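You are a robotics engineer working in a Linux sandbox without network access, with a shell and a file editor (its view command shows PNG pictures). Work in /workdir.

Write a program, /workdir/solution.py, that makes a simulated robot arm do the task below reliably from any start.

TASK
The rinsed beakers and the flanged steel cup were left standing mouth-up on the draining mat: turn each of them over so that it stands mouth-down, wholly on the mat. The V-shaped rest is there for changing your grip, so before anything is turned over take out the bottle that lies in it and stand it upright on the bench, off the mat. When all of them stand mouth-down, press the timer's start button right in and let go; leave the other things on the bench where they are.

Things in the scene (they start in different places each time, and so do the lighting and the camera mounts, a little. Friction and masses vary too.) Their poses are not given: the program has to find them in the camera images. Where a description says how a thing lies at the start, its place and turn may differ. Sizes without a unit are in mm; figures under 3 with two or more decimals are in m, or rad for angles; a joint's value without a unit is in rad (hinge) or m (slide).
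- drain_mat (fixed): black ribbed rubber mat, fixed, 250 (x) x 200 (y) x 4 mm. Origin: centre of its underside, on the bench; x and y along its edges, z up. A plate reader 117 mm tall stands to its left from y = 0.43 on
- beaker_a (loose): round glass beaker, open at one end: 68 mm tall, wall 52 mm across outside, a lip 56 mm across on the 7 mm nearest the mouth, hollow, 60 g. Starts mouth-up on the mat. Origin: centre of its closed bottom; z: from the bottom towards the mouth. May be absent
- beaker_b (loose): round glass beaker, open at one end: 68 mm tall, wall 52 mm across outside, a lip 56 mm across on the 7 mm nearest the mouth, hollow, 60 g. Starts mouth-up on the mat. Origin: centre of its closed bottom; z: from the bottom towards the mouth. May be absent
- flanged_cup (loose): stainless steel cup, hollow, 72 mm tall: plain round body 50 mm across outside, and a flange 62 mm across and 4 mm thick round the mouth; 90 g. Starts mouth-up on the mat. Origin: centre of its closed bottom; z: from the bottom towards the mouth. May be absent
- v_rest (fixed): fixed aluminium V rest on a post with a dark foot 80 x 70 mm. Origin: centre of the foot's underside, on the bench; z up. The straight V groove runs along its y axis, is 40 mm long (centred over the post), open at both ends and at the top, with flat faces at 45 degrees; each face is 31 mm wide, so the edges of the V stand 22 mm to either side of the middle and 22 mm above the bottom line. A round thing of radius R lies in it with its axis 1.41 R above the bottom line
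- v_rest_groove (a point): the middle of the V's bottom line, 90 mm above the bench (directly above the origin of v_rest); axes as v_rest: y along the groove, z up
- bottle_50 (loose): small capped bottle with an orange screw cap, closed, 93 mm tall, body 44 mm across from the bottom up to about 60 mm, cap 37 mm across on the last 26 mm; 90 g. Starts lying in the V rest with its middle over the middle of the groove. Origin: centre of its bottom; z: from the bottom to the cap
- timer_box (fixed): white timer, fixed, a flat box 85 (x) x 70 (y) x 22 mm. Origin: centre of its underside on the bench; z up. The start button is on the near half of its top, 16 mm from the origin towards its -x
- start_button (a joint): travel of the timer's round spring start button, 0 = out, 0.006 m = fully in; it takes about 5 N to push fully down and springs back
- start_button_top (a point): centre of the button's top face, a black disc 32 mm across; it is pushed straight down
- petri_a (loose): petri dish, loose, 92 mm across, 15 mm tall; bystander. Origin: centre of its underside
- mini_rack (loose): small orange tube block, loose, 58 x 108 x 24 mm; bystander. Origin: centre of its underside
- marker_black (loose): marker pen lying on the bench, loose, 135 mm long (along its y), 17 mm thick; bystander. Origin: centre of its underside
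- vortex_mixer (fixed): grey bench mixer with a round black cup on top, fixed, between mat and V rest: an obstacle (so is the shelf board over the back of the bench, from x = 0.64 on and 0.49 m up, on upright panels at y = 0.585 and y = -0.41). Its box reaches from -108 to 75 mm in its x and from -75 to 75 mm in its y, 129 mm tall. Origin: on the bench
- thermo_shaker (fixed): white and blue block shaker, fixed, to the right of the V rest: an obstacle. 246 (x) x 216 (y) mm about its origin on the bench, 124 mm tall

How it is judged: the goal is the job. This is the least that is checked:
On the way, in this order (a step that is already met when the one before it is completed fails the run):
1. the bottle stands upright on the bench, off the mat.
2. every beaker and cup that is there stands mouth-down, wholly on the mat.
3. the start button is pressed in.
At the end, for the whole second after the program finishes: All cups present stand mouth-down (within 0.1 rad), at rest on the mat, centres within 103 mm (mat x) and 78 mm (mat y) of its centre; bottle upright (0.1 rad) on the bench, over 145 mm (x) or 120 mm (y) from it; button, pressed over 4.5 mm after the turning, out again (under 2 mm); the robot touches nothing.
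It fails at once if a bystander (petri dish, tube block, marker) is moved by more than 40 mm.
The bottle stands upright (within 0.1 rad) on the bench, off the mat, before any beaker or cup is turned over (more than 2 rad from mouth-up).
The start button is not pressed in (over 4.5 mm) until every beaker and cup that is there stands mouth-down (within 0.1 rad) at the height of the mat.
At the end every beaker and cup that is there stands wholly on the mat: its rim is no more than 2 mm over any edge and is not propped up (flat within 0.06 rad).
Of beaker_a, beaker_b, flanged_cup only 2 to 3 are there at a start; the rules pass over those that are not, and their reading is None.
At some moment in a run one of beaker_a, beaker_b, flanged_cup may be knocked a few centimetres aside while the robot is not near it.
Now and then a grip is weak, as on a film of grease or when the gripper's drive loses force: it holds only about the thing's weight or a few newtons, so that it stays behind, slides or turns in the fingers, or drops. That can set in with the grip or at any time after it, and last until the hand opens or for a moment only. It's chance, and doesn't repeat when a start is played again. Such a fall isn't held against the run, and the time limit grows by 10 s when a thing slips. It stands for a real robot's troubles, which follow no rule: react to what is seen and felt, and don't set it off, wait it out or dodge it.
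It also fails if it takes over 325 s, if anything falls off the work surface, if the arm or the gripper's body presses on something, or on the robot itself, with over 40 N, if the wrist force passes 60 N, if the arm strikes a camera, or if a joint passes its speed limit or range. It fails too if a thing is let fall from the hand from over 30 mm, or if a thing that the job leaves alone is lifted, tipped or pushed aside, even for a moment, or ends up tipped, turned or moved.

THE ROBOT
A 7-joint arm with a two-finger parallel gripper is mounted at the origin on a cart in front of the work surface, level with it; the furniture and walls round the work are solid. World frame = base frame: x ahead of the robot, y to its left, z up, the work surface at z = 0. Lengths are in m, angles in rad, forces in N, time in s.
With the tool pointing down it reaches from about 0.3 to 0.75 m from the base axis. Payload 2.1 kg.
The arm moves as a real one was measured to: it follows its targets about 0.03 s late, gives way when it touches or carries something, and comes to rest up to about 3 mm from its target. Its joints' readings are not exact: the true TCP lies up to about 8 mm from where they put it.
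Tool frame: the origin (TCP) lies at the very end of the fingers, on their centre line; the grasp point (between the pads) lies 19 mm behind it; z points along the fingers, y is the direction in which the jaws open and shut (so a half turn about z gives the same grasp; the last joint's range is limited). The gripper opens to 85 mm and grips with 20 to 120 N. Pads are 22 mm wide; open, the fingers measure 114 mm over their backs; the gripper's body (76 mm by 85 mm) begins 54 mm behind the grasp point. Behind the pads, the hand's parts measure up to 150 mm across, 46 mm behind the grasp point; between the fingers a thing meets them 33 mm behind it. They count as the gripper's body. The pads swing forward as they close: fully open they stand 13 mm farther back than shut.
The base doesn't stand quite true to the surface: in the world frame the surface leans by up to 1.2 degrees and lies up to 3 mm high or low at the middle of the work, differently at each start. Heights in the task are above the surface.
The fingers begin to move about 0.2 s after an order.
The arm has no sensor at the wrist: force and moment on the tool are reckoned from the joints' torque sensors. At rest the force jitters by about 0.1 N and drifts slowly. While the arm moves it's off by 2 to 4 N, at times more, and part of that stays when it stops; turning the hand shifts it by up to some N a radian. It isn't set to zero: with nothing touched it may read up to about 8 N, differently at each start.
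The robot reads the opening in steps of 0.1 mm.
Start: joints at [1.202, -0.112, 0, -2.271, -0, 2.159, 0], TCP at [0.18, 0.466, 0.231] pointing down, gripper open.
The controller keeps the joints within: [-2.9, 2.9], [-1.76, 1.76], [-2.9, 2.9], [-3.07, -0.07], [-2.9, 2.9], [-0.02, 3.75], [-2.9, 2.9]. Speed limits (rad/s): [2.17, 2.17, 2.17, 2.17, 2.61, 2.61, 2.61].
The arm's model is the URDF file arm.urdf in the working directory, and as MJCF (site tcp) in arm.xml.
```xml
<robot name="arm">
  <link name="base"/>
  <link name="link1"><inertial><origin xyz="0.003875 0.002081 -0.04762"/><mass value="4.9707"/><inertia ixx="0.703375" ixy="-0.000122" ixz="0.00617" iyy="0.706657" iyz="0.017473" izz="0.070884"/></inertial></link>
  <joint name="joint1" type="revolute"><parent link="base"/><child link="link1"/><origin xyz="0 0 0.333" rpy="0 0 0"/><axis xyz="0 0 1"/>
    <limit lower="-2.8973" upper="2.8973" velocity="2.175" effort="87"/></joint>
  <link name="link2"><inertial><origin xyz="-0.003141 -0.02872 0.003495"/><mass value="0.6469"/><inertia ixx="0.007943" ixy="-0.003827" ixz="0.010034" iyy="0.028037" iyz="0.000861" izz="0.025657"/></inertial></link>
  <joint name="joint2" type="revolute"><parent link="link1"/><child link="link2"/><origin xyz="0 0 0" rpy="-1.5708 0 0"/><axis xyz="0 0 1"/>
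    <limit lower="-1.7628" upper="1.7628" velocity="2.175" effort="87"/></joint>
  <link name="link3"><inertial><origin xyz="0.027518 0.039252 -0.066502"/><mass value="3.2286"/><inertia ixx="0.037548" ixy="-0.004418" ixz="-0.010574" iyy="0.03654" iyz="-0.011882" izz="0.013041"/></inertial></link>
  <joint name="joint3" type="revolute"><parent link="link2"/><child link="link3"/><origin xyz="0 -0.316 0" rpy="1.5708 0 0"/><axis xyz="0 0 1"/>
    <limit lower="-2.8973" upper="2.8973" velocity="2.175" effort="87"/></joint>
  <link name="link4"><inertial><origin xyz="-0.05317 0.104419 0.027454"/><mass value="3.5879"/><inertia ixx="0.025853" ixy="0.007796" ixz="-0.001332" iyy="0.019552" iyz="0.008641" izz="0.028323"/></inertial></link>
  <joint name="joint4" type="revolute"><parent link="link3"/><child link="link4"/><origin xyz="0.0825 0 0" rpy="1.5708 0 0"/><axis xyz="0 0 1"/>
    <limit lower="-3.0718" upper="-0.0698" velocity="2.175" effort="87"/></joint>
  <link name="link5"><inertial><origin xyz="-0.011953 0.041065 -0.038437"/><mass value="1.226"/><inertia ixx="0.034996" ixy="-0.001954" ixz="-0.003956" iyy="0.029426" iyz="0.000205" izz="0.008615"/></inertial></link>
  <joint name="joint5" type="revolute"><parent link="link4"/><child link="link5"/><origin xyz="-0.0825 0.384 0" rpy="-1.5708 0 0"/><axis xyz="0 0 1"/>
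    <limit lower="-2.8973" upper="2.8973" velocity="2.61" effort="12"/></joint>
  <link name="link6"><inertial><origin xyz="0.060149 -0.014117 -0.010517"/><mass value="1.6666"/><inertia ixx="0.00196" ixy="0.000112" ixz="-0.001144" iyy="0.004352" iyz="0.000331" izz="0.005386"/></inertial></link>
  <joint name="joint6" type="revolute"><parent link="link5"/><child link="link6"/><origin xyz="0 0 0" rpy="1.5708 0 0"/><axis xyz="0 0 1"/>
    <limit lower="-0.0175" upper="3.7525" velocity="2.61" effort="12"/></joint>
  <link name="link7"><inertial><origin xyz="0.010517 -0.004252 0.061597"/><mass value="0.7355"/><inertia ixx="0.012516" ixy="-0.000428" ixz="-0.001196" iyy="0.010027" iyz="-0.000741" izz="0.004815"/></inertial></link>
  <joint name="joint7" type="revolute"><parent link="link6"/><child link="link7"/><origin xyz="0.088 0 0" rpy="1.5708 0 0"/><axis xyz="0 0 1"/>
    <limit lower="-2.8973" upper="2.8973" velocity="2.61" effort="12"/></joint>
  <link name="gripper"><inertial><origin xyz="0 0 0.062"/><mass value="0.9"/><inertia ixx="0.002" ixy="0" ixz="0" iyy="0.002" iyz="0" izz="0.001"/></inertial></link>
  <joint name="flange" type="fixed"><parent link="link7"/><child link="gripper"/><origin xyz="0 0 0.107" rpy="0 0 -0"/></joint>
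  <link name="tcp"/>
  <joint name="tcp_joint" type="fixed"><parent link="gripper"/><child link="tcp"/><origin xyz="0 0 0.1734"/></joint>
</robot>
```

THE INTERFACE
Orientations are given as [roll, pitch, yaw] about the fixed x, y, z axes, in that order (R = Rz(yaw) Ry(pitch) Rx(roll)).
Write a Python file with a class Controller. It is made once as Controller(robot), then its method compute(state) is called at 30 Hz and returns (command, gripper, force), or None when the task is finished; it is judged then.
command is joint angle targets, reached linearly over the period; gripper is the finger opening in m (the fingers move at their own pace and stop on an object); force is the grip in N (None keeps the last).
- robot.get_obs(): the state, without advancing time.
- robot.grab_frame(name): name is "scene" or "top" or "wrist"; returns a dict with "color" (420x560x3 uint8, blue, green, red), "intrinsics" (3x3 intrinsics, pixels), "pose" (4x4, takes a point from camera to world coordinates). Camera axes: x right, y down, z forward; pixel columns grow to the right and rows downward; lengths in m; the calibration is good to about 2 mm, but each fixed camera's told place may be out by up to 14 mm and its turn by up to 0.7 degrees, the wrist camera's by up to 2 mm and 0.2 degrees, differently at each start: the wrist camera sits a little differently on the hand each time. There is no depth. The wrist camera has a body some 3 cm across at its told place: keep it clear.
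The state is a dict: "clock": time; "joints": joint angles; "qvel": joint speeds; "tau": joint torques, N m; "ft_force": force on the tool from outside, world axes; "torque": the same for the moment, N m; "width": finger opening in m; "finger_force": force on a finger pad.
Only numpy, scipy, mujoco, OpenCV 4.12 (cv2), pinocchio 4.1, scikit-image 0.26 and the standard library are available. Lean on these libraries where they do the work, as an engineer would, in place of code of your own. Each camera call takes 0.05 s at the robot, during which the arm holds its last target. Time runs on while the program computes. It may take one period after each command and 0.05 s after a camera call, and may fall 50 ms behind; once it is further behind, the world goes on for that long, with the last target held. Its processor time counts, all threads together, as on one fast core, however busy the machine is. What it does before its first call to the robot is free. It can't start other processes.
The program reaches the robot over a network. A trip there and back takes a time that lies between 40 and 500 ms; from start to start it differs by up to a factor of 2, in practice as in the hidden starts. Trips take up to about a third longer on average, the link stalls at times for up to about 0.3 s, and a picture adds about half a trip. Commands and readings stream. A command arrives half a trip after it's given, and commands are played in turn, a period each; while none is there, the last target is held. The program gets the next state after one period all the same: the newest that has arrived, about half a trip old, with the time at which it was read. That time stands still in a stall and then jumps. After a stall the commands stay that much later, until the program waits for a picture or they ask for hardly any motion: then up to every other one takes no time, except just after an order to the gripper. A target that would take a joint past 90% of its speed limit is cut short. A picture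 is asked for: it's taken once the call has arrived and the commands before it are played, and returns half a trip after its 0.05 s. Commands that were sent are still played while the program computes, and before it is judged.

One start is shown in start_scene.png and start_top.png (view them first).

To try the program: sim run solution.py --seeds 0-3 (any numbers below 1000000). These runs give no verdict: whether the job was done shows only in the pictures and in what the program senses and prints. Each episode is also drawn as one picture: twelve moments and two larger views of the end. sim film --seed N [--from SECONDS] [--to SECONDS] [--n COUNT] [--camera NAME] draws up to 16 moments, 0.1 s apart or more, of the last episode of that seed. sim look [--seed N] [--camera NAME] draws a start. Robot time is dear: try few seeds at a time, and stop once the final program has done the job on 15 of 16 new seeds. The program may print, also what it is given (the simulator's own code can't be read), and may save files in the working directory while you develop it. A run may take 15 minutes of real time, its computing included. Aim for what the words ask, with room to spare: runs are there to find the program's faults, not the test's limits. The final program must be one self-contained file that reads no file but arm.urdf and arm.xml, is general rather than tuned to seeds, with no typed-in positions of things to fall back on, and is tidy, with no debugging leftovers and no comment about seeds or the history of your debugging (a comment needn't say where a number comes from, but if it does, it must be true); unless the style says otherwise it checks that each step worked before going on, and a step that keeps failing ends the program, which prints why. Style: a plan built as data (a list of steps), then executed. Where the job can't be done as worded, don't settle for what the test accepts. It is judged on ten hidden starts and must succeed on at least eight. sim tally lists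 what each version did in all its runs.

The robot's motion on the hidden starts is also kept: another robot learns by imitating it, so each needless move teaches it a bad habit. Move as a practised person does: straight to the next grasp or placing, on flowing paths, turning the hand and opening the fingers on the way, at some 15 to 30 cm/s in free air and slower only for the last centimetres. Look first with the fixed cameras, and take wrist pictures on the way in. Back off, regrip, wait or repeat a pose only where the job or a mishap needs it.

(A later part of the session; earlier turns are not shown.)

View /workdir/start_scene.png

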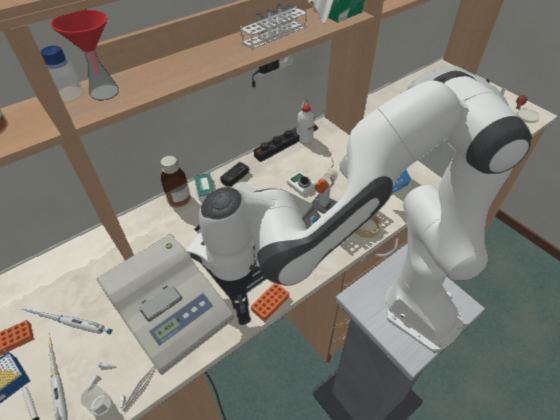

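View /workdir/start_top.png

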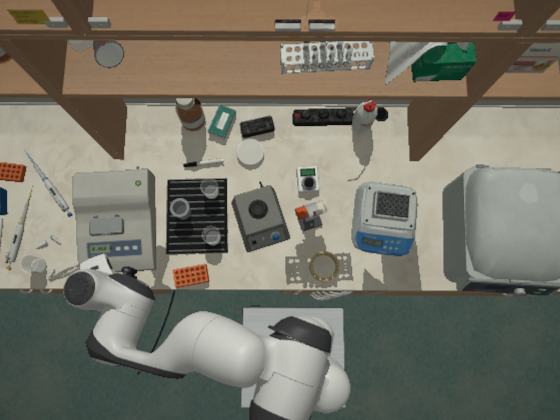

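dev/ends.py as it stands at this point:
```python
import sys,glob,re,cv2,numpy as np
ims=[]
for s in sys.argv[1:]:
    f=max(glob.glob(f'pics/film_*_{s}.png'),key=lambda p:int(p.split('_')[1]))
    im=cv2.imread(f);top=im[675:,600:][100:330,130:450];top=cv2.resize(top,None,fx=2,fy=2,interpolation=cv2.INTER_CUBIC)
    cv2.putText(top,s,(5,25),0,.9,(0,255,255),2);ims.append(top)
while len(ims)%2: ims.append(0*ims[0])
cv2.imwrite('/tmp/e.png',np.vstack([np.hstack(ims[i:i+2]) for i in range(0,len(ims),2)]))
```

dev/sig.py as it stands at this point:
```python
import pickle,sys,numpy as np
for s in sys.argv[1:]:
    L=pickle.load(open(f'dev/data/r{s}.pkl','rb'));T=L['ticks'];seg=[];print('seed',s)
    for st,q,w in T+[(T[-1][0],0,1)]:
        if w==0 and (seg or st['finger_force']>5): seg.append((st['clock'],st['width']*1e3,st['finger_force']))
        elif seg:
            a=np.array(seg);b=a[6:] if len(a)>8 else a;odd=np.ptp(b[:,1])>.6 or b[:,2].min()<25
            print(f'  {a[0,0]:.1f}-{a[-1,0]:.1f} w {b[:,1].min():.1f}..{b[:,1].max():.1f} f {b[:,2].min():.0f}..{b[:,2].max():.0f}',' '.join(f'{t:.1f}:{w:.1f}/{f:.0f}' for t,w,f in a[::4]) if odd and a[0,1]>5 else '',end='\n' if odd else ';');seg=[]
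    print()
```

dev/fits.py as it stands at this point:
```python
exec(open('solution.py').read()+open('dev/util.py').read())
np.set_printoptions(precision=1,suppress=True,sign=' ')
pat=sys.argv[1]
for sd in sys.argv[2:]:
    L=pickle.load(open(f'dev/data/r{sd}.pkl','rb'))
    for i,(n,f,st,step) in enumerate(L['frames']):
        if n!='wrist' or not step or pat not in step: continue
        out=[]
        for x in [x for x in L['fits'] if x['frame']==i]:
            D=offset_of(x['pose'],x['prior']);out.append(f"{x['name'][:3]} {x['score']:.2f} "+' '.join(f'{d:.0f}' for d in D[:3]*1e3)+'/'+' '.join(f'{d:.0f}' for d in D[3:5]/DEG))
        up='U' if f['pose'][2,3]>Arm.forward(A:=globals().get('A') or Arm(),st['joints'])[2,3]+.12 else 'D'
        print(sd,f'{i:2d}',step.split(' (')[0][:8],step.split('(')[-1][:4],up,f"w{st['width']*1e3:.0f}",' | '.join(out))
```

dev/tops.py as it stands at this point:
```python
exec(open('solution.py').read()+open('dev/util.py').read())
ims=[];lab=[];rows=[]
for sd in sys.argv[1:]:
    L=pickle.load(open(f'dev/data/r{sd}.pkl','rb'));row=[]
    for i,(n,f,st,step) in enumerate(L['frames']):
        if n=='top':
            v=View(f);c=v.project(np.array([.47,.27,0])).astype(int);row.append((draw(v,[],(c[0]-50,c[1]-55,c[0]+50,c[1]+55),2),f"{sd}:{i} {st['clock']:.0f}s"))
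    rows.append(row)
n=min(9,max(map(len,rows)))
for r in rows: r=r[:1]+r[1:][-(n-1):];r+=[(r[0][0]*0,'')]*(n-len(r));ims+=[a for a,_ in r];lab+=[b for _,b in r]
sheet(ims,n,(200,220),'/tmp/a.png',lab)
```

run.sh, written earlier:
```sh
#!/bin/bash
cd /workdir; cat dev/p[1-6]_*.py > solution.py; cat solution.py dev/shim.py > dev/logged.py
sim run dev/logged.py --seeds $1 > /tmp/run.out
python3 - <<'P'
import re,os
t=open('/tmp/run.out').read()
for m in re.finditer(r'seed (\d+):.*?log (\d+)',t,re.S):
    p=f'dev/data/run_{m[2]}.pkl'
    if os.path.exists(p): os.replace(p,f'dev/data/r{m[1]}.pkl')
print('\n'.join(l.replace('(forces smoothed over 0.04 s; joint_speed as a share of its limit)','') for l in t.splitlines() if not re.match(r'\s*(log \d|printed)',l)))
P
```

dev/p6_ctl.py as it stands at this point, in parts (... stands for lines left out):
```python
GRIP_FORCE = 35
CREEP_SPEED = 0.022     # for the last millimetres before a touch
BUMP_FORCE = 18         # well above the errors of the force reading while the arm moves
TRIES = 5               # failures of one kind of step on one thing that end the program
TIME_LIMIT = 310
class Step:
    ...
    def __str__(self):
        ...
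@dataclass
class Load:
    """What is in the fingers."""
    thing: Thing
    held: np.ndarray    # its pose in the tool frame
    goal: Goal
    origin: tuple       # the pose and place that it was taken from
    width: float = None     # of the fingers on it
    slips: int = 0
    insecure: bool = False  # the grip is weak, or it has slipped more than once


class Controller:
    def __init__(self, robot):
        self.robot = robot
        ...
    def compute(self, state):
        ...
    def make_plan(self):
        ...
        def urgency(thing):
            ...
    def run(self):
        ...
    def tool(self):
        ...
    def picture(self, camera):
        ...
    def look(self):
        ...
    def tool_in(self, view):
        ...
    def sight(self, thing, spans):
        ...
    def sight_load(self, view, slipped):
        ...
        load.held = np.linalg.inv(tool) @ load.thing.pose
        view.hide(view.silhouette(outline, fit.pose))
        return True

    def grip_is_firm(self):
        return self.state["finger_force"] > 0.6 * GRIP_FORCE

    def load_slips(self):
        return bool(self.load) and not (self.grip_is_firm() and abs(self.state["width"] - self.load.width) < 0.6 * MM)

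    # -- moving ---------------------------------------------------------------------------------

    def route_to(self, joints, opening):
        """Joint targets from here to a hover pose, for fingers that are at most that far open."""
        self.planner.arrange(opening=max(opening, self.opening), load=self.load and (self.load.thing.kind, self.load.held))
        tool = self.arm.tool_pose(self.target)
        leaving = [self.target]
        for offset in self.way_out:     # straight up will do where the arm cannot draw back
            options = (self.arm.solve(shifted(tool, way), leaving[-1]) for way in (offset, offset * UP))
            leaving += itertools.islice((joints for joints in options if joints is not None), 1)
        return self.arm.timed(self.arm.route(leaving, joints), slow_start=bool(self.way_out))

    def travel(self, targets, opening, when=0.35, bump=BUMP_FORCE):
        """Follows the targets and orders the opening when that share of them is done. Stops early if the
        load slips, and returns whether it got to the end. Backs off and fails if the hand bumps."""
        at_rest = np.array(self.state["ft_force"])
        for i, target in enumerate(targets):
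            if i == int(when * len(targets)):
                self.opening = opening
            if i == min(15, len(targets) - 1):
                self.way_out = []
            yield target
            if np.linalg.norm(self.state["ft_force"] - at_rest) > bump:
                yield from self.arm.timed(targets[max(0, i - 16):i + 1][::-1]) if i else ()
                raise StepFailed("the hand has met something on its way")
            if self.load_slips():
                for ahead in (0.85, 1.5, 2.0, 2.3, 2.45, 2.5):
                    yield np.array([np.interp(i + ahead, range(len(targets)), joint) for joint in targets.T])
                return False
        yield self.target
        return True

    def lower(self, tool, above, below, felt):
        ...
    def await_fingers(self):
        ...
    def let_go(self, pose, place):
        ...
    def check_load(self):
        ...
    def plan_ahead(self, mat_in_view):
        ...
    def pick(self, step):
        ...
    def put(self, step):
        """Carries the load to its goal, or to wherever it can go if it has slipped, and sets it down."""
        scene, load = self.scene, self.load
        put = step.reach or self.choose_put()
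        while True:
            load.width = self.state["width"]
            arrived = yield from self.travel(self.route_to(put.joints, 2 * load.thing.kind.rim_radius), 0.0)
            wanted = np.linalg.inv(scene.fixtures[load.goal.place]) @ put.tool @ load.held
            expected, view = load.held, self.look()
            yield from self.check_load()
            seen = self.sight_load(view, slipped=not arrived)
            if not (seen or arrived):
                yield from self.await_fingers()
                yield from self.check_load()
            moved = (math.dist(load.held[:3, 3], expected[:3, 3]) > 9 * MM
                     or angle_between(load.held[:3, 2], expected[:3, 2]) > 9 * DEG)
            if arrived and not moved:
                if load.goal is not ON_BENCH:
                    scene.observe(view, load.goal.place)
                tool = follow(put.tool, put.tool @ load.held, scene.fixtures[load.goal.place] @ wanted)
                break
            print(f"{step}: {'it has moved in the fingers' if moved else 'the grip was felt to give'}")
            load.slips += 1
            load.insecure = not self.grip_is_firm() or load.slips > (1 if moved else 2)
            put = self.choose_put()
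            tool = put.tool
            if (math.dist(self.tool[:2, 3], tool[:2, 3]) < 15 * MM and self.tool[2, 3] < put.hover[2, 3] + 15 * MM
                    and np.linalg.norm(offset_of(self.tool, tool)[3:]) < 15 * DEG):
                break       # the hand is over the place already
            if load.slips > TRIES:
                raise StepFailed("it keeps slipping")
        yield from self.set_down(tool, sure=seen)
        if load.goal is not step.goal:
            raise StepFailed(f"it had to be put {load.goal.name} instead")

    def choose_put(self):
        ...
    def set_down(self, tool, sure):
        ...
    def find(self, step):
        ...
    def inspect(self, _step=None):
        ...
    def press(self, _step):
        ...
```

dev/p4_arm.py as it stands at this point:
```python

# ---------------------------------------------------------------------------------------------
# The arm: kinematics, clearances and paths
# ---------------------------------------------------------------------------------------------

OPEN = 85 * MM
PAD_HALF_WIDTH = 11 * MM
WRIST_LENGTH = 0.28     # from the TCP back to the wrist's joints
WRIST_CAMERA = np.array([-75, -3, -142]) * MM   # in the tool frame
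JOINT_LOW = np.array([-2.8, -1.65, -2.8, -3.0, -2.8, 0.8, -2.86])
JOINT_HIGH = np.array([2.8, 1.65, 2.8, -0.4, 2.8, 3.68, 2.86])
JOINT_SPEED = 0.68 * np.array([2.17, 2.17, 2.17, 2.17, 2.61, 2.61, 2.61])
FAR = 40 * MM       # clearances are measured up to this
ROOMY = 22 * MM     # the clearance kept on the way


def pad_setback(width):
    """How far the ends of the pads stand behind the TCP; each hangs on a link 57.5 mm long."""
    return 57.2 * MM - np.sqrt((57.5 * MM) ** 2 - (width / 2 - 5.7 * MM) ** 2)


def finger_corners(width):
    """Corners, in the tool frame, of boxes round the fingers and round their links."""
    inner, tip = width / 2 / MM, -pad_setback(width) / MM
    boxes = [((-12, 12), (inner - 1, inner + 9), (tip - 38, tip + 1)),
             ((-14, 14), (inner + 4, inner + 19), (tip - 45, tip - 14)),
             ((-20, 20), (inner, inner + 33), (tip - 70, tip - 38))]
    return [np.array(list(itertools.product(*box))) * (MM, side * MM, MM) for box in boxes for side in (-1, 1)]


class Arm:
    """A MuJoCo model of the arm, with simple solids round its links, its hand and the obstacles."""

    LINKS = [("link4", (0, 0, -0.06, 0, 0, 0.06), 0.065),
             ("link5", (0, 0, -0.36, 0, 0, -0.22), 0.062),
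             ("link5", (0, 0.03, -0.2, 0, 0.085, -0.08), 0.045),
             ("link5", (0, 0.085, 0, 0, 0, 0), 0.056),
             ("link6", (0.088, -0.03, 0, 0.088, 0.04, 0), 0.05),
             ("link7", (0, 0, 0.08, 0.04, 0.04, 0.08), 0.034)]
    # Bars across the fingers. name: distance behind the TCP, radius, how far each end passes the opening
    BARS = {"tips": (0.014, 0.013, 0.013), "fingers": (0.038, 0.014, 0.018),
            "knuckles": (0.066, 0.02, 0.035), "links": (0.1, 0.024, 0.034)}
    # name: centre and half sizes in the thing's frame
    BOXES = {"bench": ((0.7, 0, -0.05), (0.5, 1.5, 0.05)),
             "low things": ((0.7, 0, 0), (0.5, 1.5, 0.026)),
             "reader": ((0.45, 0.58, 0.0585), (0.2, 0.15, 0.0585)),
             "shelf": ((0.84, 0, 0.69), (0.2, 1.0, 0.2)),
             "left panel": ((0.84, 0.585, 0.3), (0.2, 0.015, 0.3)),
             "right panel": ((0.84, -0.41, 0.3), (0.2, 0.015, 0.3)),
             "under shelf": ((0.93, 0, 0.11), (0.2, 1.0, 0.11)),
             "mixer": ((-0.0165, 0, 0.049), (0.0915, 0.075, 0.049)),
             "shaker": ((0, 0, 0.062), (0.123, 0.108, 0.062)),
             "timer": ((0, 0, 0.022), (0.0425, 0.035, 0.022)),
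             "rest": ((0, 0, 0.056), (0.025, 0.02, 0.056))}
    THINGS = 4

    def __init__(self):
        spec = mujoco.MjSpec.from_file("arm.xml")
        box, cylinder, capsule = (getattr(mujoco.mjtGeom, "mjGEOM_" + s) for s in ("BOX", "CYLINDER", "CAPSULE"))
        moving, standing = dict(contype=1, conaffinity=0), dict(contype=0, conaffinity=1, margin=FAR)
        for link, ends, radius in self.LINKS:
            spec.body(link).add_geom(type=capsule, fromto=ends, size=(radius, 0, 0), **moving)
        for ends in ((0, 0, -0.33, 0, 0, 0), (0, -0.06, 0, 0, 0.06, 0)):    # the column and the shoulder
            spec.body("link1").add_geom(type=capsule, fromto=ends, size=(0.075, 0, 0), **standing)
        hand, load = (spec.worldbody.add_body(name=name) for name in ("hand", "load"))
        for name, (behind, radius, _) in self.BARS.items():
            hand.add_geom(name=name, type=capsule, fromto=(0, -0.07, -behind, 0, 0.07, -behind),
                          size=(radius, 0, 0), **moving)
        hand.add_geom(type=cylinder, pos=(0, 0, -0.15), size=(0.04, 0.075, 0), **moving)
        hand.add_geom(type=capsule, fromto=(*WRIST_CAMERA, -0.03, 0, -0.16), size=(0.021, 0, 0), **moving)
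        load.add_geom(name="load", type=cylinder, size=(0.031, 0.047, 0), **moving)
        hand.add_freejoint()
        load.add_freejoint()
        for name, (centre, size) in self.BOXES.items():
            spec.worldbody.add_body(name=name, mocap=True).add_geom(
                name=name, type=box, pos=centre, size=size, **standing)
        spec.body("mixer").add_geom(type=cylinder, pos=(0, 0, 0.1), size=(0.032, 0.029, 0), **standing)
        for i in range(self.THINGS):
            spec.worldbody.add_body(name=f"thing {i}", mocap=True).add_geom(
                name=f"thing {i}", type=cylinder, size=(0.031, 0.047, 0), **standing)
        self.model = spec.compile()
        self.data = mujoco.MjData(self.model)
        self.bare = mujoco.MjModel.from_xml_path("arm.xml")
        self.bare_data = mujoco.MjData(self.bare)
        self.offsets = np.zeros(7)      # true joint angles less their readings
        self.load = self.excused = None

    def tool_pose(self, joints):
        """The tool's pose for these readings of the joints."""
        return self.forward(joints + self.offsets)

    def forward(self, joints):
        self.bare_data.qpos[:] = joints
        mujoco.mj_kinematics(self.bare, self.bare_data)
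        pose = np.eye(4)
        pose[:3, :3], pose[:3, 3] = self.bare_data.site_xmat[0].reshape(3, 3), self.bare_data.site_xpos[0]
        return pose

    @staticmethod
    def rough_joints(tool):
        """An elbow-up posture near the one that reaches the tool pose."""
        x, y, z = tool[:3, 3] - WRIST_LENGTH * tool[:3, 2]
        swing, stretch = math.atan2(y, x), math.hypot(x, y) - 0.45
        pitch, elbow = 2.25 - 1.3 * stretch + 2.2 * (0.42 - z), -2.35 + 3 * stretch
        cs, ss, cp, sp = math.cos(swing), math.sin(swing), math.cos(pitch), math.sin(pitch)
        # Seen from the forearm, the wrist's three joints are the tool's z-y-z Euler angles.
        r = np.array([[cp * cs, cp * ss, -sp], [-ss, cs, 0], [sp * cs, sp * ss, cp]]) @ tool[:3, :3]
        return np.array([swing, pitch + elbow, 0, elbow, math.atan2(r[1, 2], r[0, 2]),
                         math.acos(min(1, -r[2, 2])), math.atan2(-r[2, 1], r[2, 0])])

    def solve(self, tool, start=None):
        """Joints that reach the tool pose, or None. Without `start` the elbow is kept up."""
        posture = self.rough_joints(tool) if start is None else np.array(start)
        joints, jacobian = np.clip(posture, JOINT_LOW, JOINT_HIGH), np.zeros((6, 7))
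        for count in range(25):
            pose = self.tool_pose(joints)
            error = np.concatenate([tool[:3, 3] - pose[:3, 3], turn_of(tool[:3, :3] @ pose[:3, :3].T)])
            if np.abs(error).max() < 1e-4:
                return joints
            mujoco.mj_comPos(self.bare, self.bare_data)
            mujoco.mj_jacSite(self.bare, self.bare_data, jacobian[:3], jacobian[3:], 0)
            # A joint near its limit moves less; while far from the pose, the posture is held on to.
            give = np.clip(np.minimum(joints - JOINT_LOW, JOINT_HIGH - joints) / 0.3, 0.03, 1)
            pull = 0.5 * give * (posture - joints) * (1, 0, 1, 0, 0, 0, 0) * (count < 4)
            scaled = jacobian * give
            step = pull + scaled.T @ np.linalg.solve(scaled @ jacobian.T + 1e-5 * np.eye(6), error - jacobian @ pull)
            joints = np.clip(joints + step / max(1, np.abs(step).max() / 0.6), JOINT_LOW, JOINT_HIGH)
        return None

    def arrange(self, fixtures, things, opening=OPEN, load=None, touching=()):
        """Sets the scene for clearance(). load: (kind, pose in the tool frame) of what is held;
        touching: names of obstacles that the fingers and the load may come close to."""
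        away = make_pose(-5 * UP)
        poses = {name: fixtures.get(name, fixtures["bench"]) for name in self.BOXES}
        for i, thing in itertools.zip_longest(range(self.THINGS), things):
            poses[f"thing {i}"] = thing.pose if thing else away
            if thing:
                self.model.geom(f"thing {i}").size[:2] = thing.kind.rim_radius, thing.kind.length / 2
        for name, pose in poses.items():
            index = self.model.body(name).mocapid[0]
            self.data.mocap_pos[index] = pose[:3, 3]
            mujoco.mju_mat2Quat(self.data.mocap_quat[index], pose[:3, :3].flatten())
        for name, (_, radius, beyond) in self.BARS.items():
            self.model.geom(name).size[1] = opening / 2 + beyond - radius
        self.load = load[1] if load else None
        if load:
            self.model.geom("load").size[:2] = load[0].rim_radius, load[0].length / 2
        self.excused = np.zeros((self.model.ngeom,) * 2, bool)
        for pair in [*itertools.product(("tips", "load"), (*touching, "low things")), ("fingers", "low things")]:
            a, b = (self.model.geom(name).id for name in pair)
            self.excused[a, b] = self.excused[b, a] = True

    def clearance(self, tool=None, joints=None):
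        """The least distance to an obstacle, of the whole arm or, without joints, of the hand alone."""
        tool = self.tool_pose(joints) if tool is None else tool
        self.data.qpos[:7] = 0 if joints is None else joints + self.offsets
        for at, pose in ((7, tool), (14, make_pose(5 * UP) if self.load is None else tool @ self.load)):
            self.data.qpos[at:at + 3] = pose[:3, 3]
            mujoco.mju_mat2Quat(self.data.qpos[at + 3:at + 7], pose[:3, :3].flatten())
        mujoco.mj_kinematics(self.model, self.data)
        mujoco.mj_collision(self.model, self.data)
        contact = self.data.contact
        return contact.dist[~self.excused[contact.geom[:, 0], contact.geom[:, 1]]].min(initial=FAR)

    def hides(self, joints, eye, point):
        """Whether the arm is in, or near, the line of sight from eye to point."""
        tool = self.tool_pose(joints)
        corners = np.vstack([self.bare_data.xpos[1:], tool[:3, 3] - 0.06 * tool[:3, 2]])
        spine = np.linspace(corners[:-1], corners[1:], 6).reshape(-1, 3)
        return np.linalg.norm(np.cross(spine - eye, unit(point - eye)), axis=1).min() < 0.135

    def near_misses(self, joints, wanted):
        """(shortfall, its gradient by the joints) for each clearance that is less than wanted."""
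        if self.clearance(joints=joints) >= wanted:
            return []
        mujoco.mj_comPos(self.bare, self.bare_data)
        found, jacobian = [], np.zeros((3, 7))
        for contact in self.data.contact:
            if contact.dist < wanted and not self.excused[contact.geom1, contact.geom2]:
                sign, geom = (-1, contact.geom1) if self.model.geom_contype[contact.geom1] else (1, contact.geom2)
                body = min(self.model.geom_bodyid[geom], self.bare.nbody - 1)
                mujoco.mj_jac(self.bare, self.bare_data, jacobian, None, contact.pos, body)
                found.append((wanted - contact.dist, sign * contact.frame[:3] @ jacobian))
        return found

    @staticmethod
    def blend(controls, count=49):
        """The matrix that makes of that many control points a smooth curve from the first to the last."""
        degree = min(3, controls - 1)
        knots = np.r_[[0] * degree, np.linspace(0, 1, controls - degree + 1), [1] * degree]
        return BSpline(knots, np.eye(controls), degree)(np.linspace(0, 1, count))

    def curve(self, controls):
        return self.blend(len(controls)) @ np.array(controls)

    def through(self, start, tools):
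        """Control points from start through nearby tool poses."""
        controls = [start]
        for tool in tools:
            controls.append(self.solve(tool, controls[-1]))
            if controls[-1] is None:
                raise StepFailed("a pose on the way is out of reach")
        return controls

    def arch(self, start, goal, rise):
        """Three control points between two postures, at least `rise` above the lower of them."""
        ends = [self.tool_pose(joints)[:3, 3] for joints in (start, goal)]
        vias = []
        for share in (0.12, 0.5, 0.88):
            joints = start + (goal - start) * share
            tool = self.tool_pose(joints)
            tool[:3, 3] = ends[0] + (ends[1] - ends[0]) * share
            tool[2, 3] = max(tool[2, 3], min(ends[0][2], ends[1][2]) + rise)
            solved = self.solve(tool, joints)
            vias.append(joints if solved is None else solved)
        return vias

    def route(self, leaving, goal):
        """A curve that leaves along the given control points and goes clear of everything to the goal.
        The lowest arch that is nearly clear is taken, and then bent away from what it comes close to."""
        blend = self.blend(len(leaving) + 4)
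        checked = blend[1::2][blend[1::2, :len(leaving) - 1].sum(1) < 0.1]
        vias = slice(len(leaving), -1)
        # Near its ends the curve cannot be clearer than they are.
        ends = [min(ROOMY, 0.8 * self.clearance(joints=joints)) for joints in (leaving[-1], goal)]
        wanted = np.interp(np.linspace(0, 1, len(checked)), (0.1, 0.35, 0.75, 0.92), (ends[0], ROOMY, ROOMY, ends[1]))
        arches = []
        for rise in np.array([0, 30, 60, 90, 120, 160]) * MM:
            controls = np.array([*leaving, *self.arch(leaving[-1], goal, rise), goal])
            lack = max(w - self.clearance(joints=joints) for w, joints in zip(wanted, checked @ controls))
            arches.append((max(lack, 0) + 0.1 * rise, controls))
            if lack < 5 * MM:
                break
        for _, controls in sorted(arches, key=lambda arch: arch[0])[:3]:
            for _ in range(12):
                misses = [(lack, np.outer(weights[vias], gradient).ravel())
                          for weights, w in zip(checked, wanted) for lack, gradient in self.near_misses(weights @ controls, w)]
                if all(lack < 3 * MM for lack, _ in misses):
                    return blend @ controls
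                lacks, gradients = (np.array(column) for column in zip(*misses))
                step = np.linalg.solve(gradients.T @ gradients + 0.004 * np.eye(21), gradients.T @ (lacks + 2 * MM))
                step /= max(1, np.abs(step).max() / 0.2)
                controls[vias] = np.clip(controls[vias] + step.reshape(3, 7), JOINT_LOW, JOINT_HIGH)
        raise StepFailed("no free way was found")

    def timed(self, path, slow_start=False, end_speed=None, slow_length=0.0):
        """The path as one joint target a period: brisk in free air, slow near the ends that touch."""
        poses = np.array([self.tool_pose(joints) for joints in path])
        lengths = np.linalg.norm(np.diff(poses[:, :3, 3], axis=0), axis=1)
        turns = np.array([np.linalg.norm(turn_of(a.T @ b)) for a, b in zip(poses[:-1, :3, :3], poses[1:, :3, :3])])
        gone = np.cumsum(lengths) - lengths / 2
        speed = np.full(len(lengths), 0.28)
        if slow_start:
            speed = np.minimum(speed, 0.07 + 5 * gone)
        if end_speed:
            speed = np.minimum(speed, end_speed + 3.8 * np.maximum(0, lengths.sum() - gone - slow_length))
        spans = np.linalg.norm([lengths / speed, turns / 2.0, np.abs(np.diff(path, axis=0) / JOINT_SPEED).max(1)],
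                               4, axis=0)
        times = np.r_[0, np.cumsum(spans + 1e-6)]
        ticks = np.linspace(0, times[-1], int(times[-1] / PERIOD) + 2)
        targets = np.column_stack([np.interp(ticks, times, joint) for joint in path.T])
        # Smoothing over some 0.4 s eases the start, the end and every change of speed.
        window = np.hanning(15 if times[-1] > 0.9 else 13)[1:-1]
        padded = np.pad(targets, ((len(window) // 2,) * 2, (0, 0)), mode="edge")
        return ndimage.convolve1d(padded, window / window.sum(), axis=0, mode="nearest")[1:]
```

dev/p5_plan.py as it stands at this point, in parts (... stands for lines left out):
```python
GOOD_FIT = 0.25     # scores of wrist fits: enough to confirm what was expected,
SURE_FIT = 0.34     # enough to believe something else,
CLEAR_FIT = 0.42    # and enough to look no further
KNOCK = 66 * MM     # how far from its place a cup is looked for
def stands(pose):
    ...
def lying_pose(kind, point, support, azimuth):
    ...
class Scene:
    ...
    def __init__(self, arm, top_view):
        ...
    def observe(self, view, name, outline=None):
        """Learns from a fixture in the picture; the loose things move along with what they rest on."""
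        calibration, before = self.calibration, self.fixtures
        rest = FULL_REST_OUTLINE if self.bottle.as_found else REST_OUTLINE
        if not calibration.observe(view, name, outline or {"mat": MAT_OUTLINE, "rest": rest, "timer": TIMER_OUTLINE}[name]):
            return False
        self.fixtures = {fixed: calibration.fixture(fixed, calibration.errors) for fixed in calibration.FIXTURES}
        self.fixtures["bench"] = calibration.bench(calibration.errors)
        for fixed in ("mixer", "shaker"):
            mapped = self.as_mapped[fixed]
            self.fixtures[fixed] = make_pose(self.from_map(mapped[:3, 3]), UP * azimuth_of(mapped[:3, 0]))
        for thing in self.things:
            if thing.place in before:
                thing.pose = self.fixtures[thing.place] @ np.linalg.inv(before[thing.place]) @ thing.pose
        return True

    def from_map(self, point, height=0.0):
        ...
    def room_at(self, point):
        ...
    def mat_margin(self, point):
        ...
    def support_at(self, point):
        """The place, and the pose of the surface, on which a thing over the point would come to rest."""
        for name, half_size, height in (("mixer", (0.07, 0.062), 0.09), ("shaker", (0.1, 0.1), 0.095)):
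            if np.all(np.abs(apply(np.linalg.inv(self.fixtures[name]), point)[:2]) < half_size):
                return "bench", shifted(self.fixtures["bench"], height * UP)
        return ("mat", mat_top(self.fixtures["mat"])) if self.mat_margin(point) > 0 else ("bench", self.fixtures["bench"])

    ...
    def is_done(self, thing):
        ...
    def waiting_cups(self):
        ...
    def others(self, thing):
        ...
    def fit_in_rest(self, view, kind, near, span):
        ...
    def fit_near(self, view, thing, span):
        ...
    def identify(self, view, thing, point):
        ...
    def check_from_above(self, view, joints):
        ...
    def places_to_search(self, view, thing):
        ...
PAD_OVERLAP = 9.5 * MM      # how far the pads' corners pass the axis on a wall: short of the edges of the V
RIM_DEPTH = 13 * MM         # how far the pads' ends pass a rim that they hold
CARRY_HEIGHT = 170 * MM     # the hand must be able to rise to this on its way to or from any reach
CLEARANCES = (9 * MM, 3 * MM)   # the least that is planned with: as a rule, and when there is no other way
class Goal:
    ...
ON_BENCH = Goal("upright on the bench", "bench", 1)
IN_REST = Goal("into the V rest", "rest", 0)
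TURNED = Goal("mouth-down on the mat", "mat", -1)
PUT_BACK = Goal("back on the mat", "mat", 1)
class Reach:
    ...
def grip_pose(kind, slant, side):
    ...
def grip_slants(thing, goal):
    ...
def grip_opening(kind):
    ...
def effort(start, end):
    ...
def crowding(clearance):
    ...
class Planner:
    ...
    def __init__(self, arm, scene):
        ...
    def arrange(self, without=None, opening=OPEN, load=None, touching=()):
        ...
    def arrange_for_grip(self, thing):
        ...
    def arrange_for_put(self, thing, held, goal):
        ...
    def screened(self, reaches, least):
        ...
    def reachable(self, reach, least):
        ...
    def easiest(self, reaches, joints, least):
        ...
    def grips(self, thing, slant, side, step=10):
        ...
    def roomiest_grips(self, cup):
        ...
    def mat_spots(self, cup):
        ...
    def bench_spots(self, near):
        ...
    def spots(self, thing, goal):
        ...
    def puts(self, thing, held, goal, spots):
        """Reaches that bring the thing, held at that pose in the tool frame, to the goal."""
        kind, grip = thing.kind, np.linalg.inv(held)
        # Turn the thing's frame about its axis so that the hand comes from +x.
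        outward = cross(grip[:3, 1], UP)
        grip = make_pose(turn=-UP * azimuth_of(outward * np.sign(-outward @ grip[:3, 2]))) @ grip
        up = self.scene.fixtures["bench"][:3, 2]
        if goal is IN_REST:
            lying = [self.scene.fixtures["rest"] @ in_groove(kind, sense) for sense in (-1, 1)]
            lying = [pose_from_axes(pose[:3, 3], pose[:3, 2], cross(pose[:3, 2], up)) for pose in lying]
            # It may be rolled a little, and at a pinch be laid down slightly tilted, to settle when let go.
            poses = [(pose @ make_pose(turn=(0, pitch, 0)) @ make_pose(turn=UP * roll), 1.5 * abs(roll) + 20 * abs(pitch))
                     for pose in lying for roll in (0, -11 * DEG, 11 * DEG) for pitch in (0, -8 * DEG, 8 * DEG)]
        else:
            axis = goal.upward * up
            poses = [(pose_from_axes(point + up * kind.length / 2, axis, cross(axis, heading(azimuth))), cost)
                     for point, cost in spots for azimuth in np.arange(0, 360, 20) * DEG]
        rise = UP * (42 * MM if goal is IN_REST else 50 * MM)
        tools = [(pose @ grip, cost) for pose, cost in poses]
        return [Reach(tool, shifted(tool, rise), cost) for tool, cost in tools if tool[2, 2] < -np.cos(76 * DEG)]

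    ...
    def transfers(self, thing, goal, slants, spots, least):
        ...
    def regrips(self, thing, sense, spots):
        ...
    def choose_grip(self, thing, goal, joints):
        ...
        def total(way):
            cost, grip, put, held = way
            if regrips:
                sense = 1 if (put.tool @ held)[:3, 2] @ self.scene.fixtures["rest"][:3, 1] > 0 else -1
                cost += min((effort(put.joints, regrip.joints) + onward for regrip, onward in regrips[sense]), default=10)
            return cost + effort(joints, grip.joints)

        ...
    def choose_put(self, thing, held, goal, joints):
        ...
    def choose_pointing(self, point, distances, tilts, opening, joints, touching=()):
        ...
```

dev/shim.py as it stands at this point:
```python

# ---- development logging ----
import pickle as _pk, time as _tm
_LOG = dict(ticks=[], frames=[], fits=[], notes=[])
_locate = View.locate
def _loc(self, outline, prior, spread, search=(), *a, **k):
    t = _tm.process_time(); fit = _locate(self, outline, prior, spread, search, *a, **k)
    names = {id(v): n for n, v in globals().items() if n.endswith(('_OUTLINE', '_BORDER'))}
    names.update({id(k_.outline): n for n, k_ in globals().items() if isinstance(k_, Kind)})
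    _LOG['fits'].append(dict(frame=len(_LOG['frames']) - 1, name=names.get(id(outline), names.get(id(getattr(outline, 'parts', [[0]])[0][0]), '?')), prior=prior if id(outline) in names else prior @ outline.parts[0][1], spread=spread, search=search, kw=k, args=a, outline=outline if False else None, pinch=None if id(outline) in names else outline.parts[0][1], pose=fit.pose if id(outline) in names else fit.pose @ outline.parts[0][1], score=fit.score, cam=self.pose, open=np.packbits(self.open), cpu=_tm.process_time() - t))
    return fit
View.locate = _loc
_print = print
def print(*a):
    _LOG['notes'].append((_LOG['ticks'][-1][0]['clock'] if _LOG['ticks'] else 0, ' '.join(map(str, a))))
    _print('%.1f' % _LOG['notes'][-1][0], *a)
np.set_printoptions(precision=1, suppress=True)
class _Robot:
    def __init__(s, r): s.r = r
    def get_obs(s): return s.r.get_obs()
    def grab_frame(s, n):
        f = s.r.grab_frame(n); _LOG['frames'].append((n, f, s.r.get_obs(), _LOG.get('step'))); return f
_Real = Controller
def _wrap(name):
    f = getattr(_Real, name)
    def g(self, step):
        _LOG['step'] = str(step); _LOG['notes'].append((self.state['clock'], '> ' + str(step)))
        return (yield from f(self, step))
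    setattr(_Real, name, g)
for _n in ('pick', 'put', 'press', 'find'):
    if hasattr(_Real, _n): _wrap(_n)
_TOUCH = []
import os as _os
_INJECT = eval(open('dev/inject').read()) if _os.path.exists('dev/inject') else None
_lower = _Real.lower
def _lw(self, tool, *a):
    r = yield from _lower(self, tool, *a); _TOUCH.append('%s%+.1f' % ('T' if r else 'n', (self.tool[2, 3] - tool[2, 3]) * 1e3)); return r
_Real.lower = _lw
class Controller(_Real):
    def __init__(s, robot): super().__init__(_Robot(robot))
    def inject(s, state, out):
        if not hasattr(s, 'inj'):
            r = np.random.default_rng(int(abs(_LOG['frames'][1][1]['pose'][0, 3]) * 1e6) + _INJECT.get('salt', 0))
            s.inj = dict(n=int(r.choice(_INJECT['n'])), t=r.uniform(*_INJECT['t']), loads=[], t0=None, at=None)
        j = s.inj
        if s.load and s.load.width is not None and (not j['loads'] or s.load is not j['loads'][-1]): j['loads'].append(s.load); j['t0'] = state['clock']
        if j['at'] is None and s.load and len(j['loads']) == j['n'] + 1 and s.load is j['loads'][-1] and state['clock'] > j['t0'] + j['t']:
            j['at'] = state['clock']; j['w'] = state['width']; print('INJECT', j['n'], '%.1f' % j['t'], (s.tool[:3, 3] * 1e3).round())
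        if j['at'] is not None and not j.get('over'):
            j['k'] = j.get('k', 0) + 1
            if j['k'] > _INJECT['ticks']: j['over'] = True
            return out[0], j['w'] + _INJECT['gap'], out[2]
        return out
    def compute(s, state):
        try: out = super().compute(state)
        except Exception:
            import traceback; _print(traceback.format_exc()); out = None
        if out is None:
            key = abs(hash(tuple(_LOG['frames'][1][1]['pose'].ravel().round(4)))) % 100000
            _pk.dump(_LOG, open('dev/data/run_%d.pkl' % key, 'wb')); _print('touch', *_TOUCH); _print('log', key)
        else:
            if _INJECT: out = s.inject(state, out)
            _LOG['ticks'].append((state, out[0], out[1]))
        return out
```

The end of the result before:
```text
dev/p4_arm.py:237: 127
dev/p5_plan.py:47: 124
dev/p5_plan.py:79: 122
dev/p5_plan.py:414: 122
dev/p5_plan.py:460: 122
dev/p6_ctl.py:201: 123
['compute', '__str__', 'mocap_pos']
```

```bash
cd /workdir && python3 - <<'P'
def sub(p,a,b):
    s=open(p).read();assert a in s,(p,a);open(p,'w').write(s.replace(a,b))
sub('dev/p6_ctl.py',"load.slips > (1 if moved else 2)","load.slips > 1")
sub('dev/p4_arm.py','''                misses = [(lack, np.outer(weights[vias], gradient).ravel())
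                          for weights, w in zip(checked, wanted) for lack, gradient in self.near_misses(weights @ controls, w)]
''','''                misses = [(lack, np.outer(weights[vias], gradient).ravel()) for weights, w in zip(checked, wanted)
                          for lack, gradient in self.near_misses(weights @ controls, w)]
''')
sub('dev/p5_plan.py','''        if not calibration.observe(view, name, outline or {"mat": MAT_OUTLINE, "rest": rest, "timer": TIMER_OUTLINE}[name]):
''','''        outline = outline or {"mat": MAT_OUTLINE, "rest": rest, "timer": TIMER_OUTLINE}[name]
        if not calibration.observe(view, name, outline):
''')
sub('dev/p5_plan.py','''        return ("mat", mat_top(self.fixtures["mat"])) if self.mat_margin(point) > 0 else ("bench", self.fixtures["bench"])
''','''        if self.mat_margin(point) > 0:
            return "mat", mat_top(self.fixtures["mat"])
        return "bench", self.fixtures["bench"]
''')
sub('dev/p5_plan.py','''            poses = [(pose @ make_pose(turn=(0, pitch, 0)) @ make_pose(turn=UP * roll), 1.5 * abs(roll) + 20 * abs(pitch))
''','''            poses = [(pose @ make_pose(turn=(0, pitch, 0)) @ make_pose(turn=UP * roll),
                      1.5 * abs(roll) + 20 * abs(pitch))
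''')
sub('dev/p5_plan.py','''                cost += min((effort(put.joints, regrip.joints) + onward for regrip, onward in regrips[sense]), default=10)
''','''                cost += min((effort(put.joints, regrip.joints) + onward for regrip, onward in regrips[sense]),
                            default=10)
''')
sub('dev/p6_ctl.py','''        self.planner.arrange(opening=max(opening, self.opening), load=self.load and (self.load.thing.kind, self.load.held))
''','''        load = self.load and (self.load.thing.kind, self.load.held)
        self.planner.arrange(opening=max(opening, self.opening), load=load)
''')
P
rm dev/inject; dev/run.sh 20-25; python3 dev/ends.py 20 21 22 23 24 25
```

```text
seed 20: ran (50.59 s, 2.32 s of it while the program computed)
  peaks : {'wrist_N': 12.81, 'joint_speed': 0.68}
    49.1 Done: the bottle is upright, the cups are mouth-down on the mat and the button was pressed.
    touch T+1.8 T-1.1 T-2.8 T+0.8 T-0.1 T-5.2
seed 21: ran (49.03 s, 2.12 s of it while the program computed)
  peaks : {'wrist_N': 10.6, 'joint_speed': 0.61}
    44.8 A beaker is no longer where it stood.
    47.5 Done: the bottle is upright, the cups are mouth-down on the mat and the button was pressed.
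    touch T+2.7 T+1.8 T+0.1 T+0.6 T-0.3 T-4.4
seed 22: ran (50.99 s, 2.25 s of it while the program computed)
  peaks : {'wrist_N': 10.92, 'joint_speed': 0.67}
    49.4 Done: the bottle is upright, the cups are mouth-down on the mat and the button was pressed.
    touch T+2.4 T+0.9 T+0.0 T-0.1 T-1.9 T-4.8
seed 23: ran (49.46 s, 1.74 s of it while the program computed)
  peaks : {'wrist_N': 10.13, 'joint_speed': 0.61}
    47.9 Done: the bottle is upright, the cups are mouth-down on the mat and the button was pressed.
    touch T+1.7 T+1.0 T+0.6 T+2.1 T-0.0 T-6.0
seed 24: ran (54.19 s, 4.11 s of it while the program computed)
  peaks : {'wrist_N': 14.14, 'joint_speed': 0.63}
    33.3 A beaker is no longer where it stood.
    47.2 put beaker (into the V rest): the grip was felt to give
    47.8 put beaker (into the V rest): the grip was felt to give
    48.4 put beaker (into the V rest): the grip was felt to give
    49.0 put beaker (into the V rest): the grip was felt to give
    49.5 put beaker (into the V rest): the grip was felt to give
    50.1 put beaker (into the V rest): the grip was felt to give
    50.1 put beaker (into the V rest): it keeps slipping
    50.6 put beaker (back on the mat): the grip was felt to give
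    50.6 put beaker (back on the mat): it keeps slipping
    51.2 put beaker (back on the mat): the grip was felt to give
    51.2 put beaker (back on the mat): it keeps slipping
    51.8 put beaker (back on the mat): the grip was felt to give
    51.8 put beaker (back on the mat): it keeps slipping
    52.4 put beaker (back on the mat): the grip was felt to give
    52.4 Stopped: put beaker (back on the mat) has failed 5 times, the last time because it keeps slipping
    touch T+2.3 n-1.9 T-0.5 T+1.8 T-0.9
seed 25: ran (50.92 s, 2.09 s of it while the program computed)
  peaks : {'wrist_N': 15.65, 'joint_speed': 0.66}
    49.3 Done: the bottle is upright, the cups are mouth-down on the mat and the button was pressed.
    touch T+1.1 T-0.6 T-1.4 T-1.0 T-0.7 T-4.8
seed 20 drawn, picture: /workdir/pics/film_55_20.png
seed 21 drawn, picture: /workdir/pics/film_55_21.png
seed 22 drawn, picture: /workdir/pics/film_55_22.png
seed 23 drawn, picture: /workdir/pics/film_55_23.png
seed 24 drawn, picture: /workdir/pics/film_55_24.png
seed 25 drawn, picture: /workdir/pics/film_55_25.png
6 run
```

```bash
cd /workdir && python3 dev/sig.py 24 | tail -3| cut -c1-700; python3 dev/fits.py 'put beak' 24 | tail -11 | cut -c1-150; python3 dev/tops.py 21 24; python3 - <<'P'
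exec(open('/workdir/solution.py').read())
import pickle
A=Arm();L=pickle.load(open('/workdir/dev/data/r24.pkl','rb'));print([(A.forward(f[2]['joints'])[:3,3]*1e3).round() for f in L['frames'][-11::3]])
P
```

View /tmp/e.png

```text
seed 24
  4.8-8.2 w 36.1..36.1 f 36..37 ;  12.3-16.6 w 52.3..52.4 f 36..37 ;  20.9-25.2 w 49.3..49.3 f 38..38 ;  28.9-33.3 w 60.7..60.7 f 38..39 ;  37.9-42.5 w 61.4..61.4 f 38..39 ;  46.8-52.4 w 52.8..53.6 f 14..22 46.8:52.4/37 47.0:52.3/37 47.1:53.5/15 47.2:53.6/14 47.8:53.6/14 47.9:53.6/14 48.4:53.6/14 48.8:53.6/14 49.0:53.6/14 49.2:53.6/14 49.5:53.6/14 50.0:53.6/14 50.1:53.6/14 50.5:53.6/14 51.0:53.6/14 51.2:53.6/14 51.7:53.6/14 51.8:53.6/14 52.3:53.6/14

24 12 put beak mout D w72 MAT 0.42 0 0 -0/0 -0 | BEA 0.48 -1 -0 -0/0 -0
24 21 put beak into U w54 BEA 0.57 -0 0 1/1 0 | BEA 0.57 -0 0 1/1 0
24 22 put beak into U w54 BEA 0.54 0 -0 -0/-0 -0 | BEA 0.54 0 -0 -0/-0 -0
24 23 put beak into U w54 BEA 0.54 -0 0 0/0 0 | BEA 0.55 -0 -0 0/0 0
24 24 put beak into U w54 BEA 0.56 -0 -0 0/0 0 | BEA 0.56 -0 -0 0/0 0
24 25 put beak into U w54 BEA 0.56 0 -0 -0/-0 0 | BEA 0.56 0 -0 0/-0 0
24 26 put beak into U w54 BEA 0.54 0 -0 -0/-0 0 | BEA 0.55 -0 -0 0/-0 -0
24 27 put beak back U w54 BEA 0.53 -0 0 0/-0 -0 | BEA 0.53 -0 -0 0/-0 -0
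24 28 put beak back U w54 BEA 0.52 0 -0 -0/0 -0 | BEA 0.52 -0 -0 0/0 -0
24 29 put beak back U w54 BEA 0.51 -0 0 0/-0 -0 | BEA 0.52 -0 0 0/-0 -0
24 30 put beak back U w54 BEA 0.52 -0 -0 0/-0 -0 | BEA 0.52 -0 -0 0/0 -0
[array([539., 256., 106.]), array([534., 224.,  68.]), array([534., 224.,  70.]), array([534., 224.,  73.])]
```

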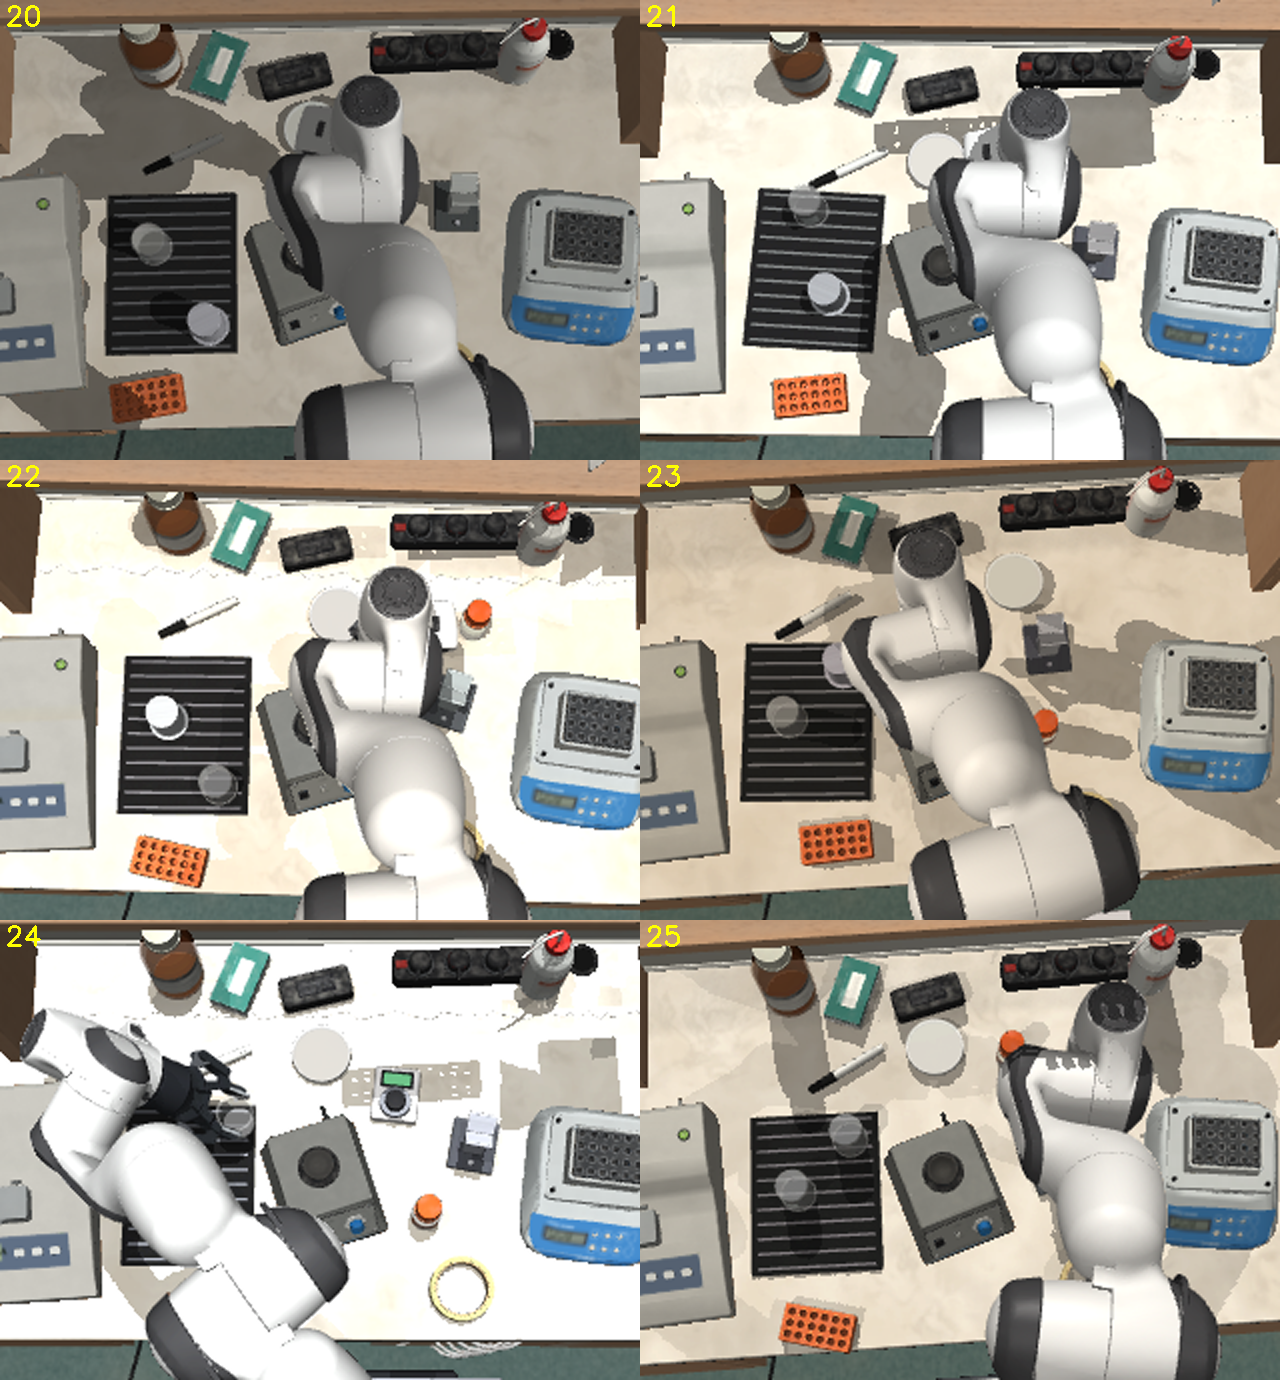

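```bash
cd /workdir && python3 - <<'P'
def sub(p,a,b):
    s=open(p).read();assert a in s,(p,a);open(p,'w').write(s.replace(a,b))
p='dev/p6_ctl.py'
sub(p,'''    def load_slips(self):
        return bool(self.load) and not (self.grip_is_firm() and abs(self.state["width"] - self.load.width) < 0.6 * MM)
''','''    def load_slips(self, width, was_firm):
        """Whether the grip has given since the fingers were that wide. One that was weak already
        counts only if the load moves in it."""
        change = abs(self.state["width"] - width)
        return change > 0.6 * MM or not self.grip_is_firm() if was_firm else change > 2.5 * MM
''')
sub(p,'''        at_rest = np.array(self.state["ft_force"])
        for i, target in enumerate(targets):''','''        at_rest, grip = np.array(self.state["ft_force"]), (self.state["width"], self.grip_is_firm())
        for i, target in enumerate(targets):''')
sub(p,"            if self.load_slips():","            if self.load and self.load_slips(*grip):")
sub(p,'''    width: float = None     # of the fingers on it
''','')
sub(p,'''            load.width = self.state["width"]
''','')
sub(p,"return change > 0.6 * MM or not self.grip_is_firm() if was_firm else change > 2.5 * MM","return (change > 0.6 * MM or not self.grip_is_firm()) if was_firm else change > 2.5 * MM")
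sub('dev/shim.py',"if s.load and s.load.width is not None and (","if s.load and s.grip_is_firm() and (")
P
grep -n "load.width" dev/p6_ctl.py; python3 - <<'P'
import pickle,numpy as np
# how often does the weak state begin, and at what level
import glob
for sd in range(3,26):
    L=pickle.load(open(f'/workdir/dev/data/r{sd}.pkl','rb'));T=L['ticks'];on=None;out=[];firm=False
    for st,q,w in T:
        f=st['finger_force']
        if w!=0: firm=False
        if w==0 and f>30 and not firm: firm=True;t0=st['clock']
        weak=firm and f<25
        if weak and on is None: on=[st['clock']-t0,st['clock'],[]]
        if weak: on[2].append(f)
        if not weak and on: out.append(f"+{on[0]:.1f}s {st['clock']-on[1]:.1f}s {np.median(on[2]):.0f}N");on=None
    if out: print(sd,out)
P
```

```text
3 ['+0.3s 2.1s 6N']
4 ['+3.2s 1.1s 15N']
5 ['+0.3s 1.9s 4N']
7 ['+0.3s 0.6s 8N']
9 ['+3.0s 0.1s 9N']
11 ['+0.4s 0.1s 7N']
12 ['+0.2s 0.2s 12N']
14 ['+0.3s 0.5s 11N']
16 ['+0.2s 0.2s 0N']
17 ['+0.1s 1.0s 0N']
18 ['+0.2s 0.2s 0N']
19 ['+0.2s 1.6s 3N', '+0.6s 0.1s 7N']
```

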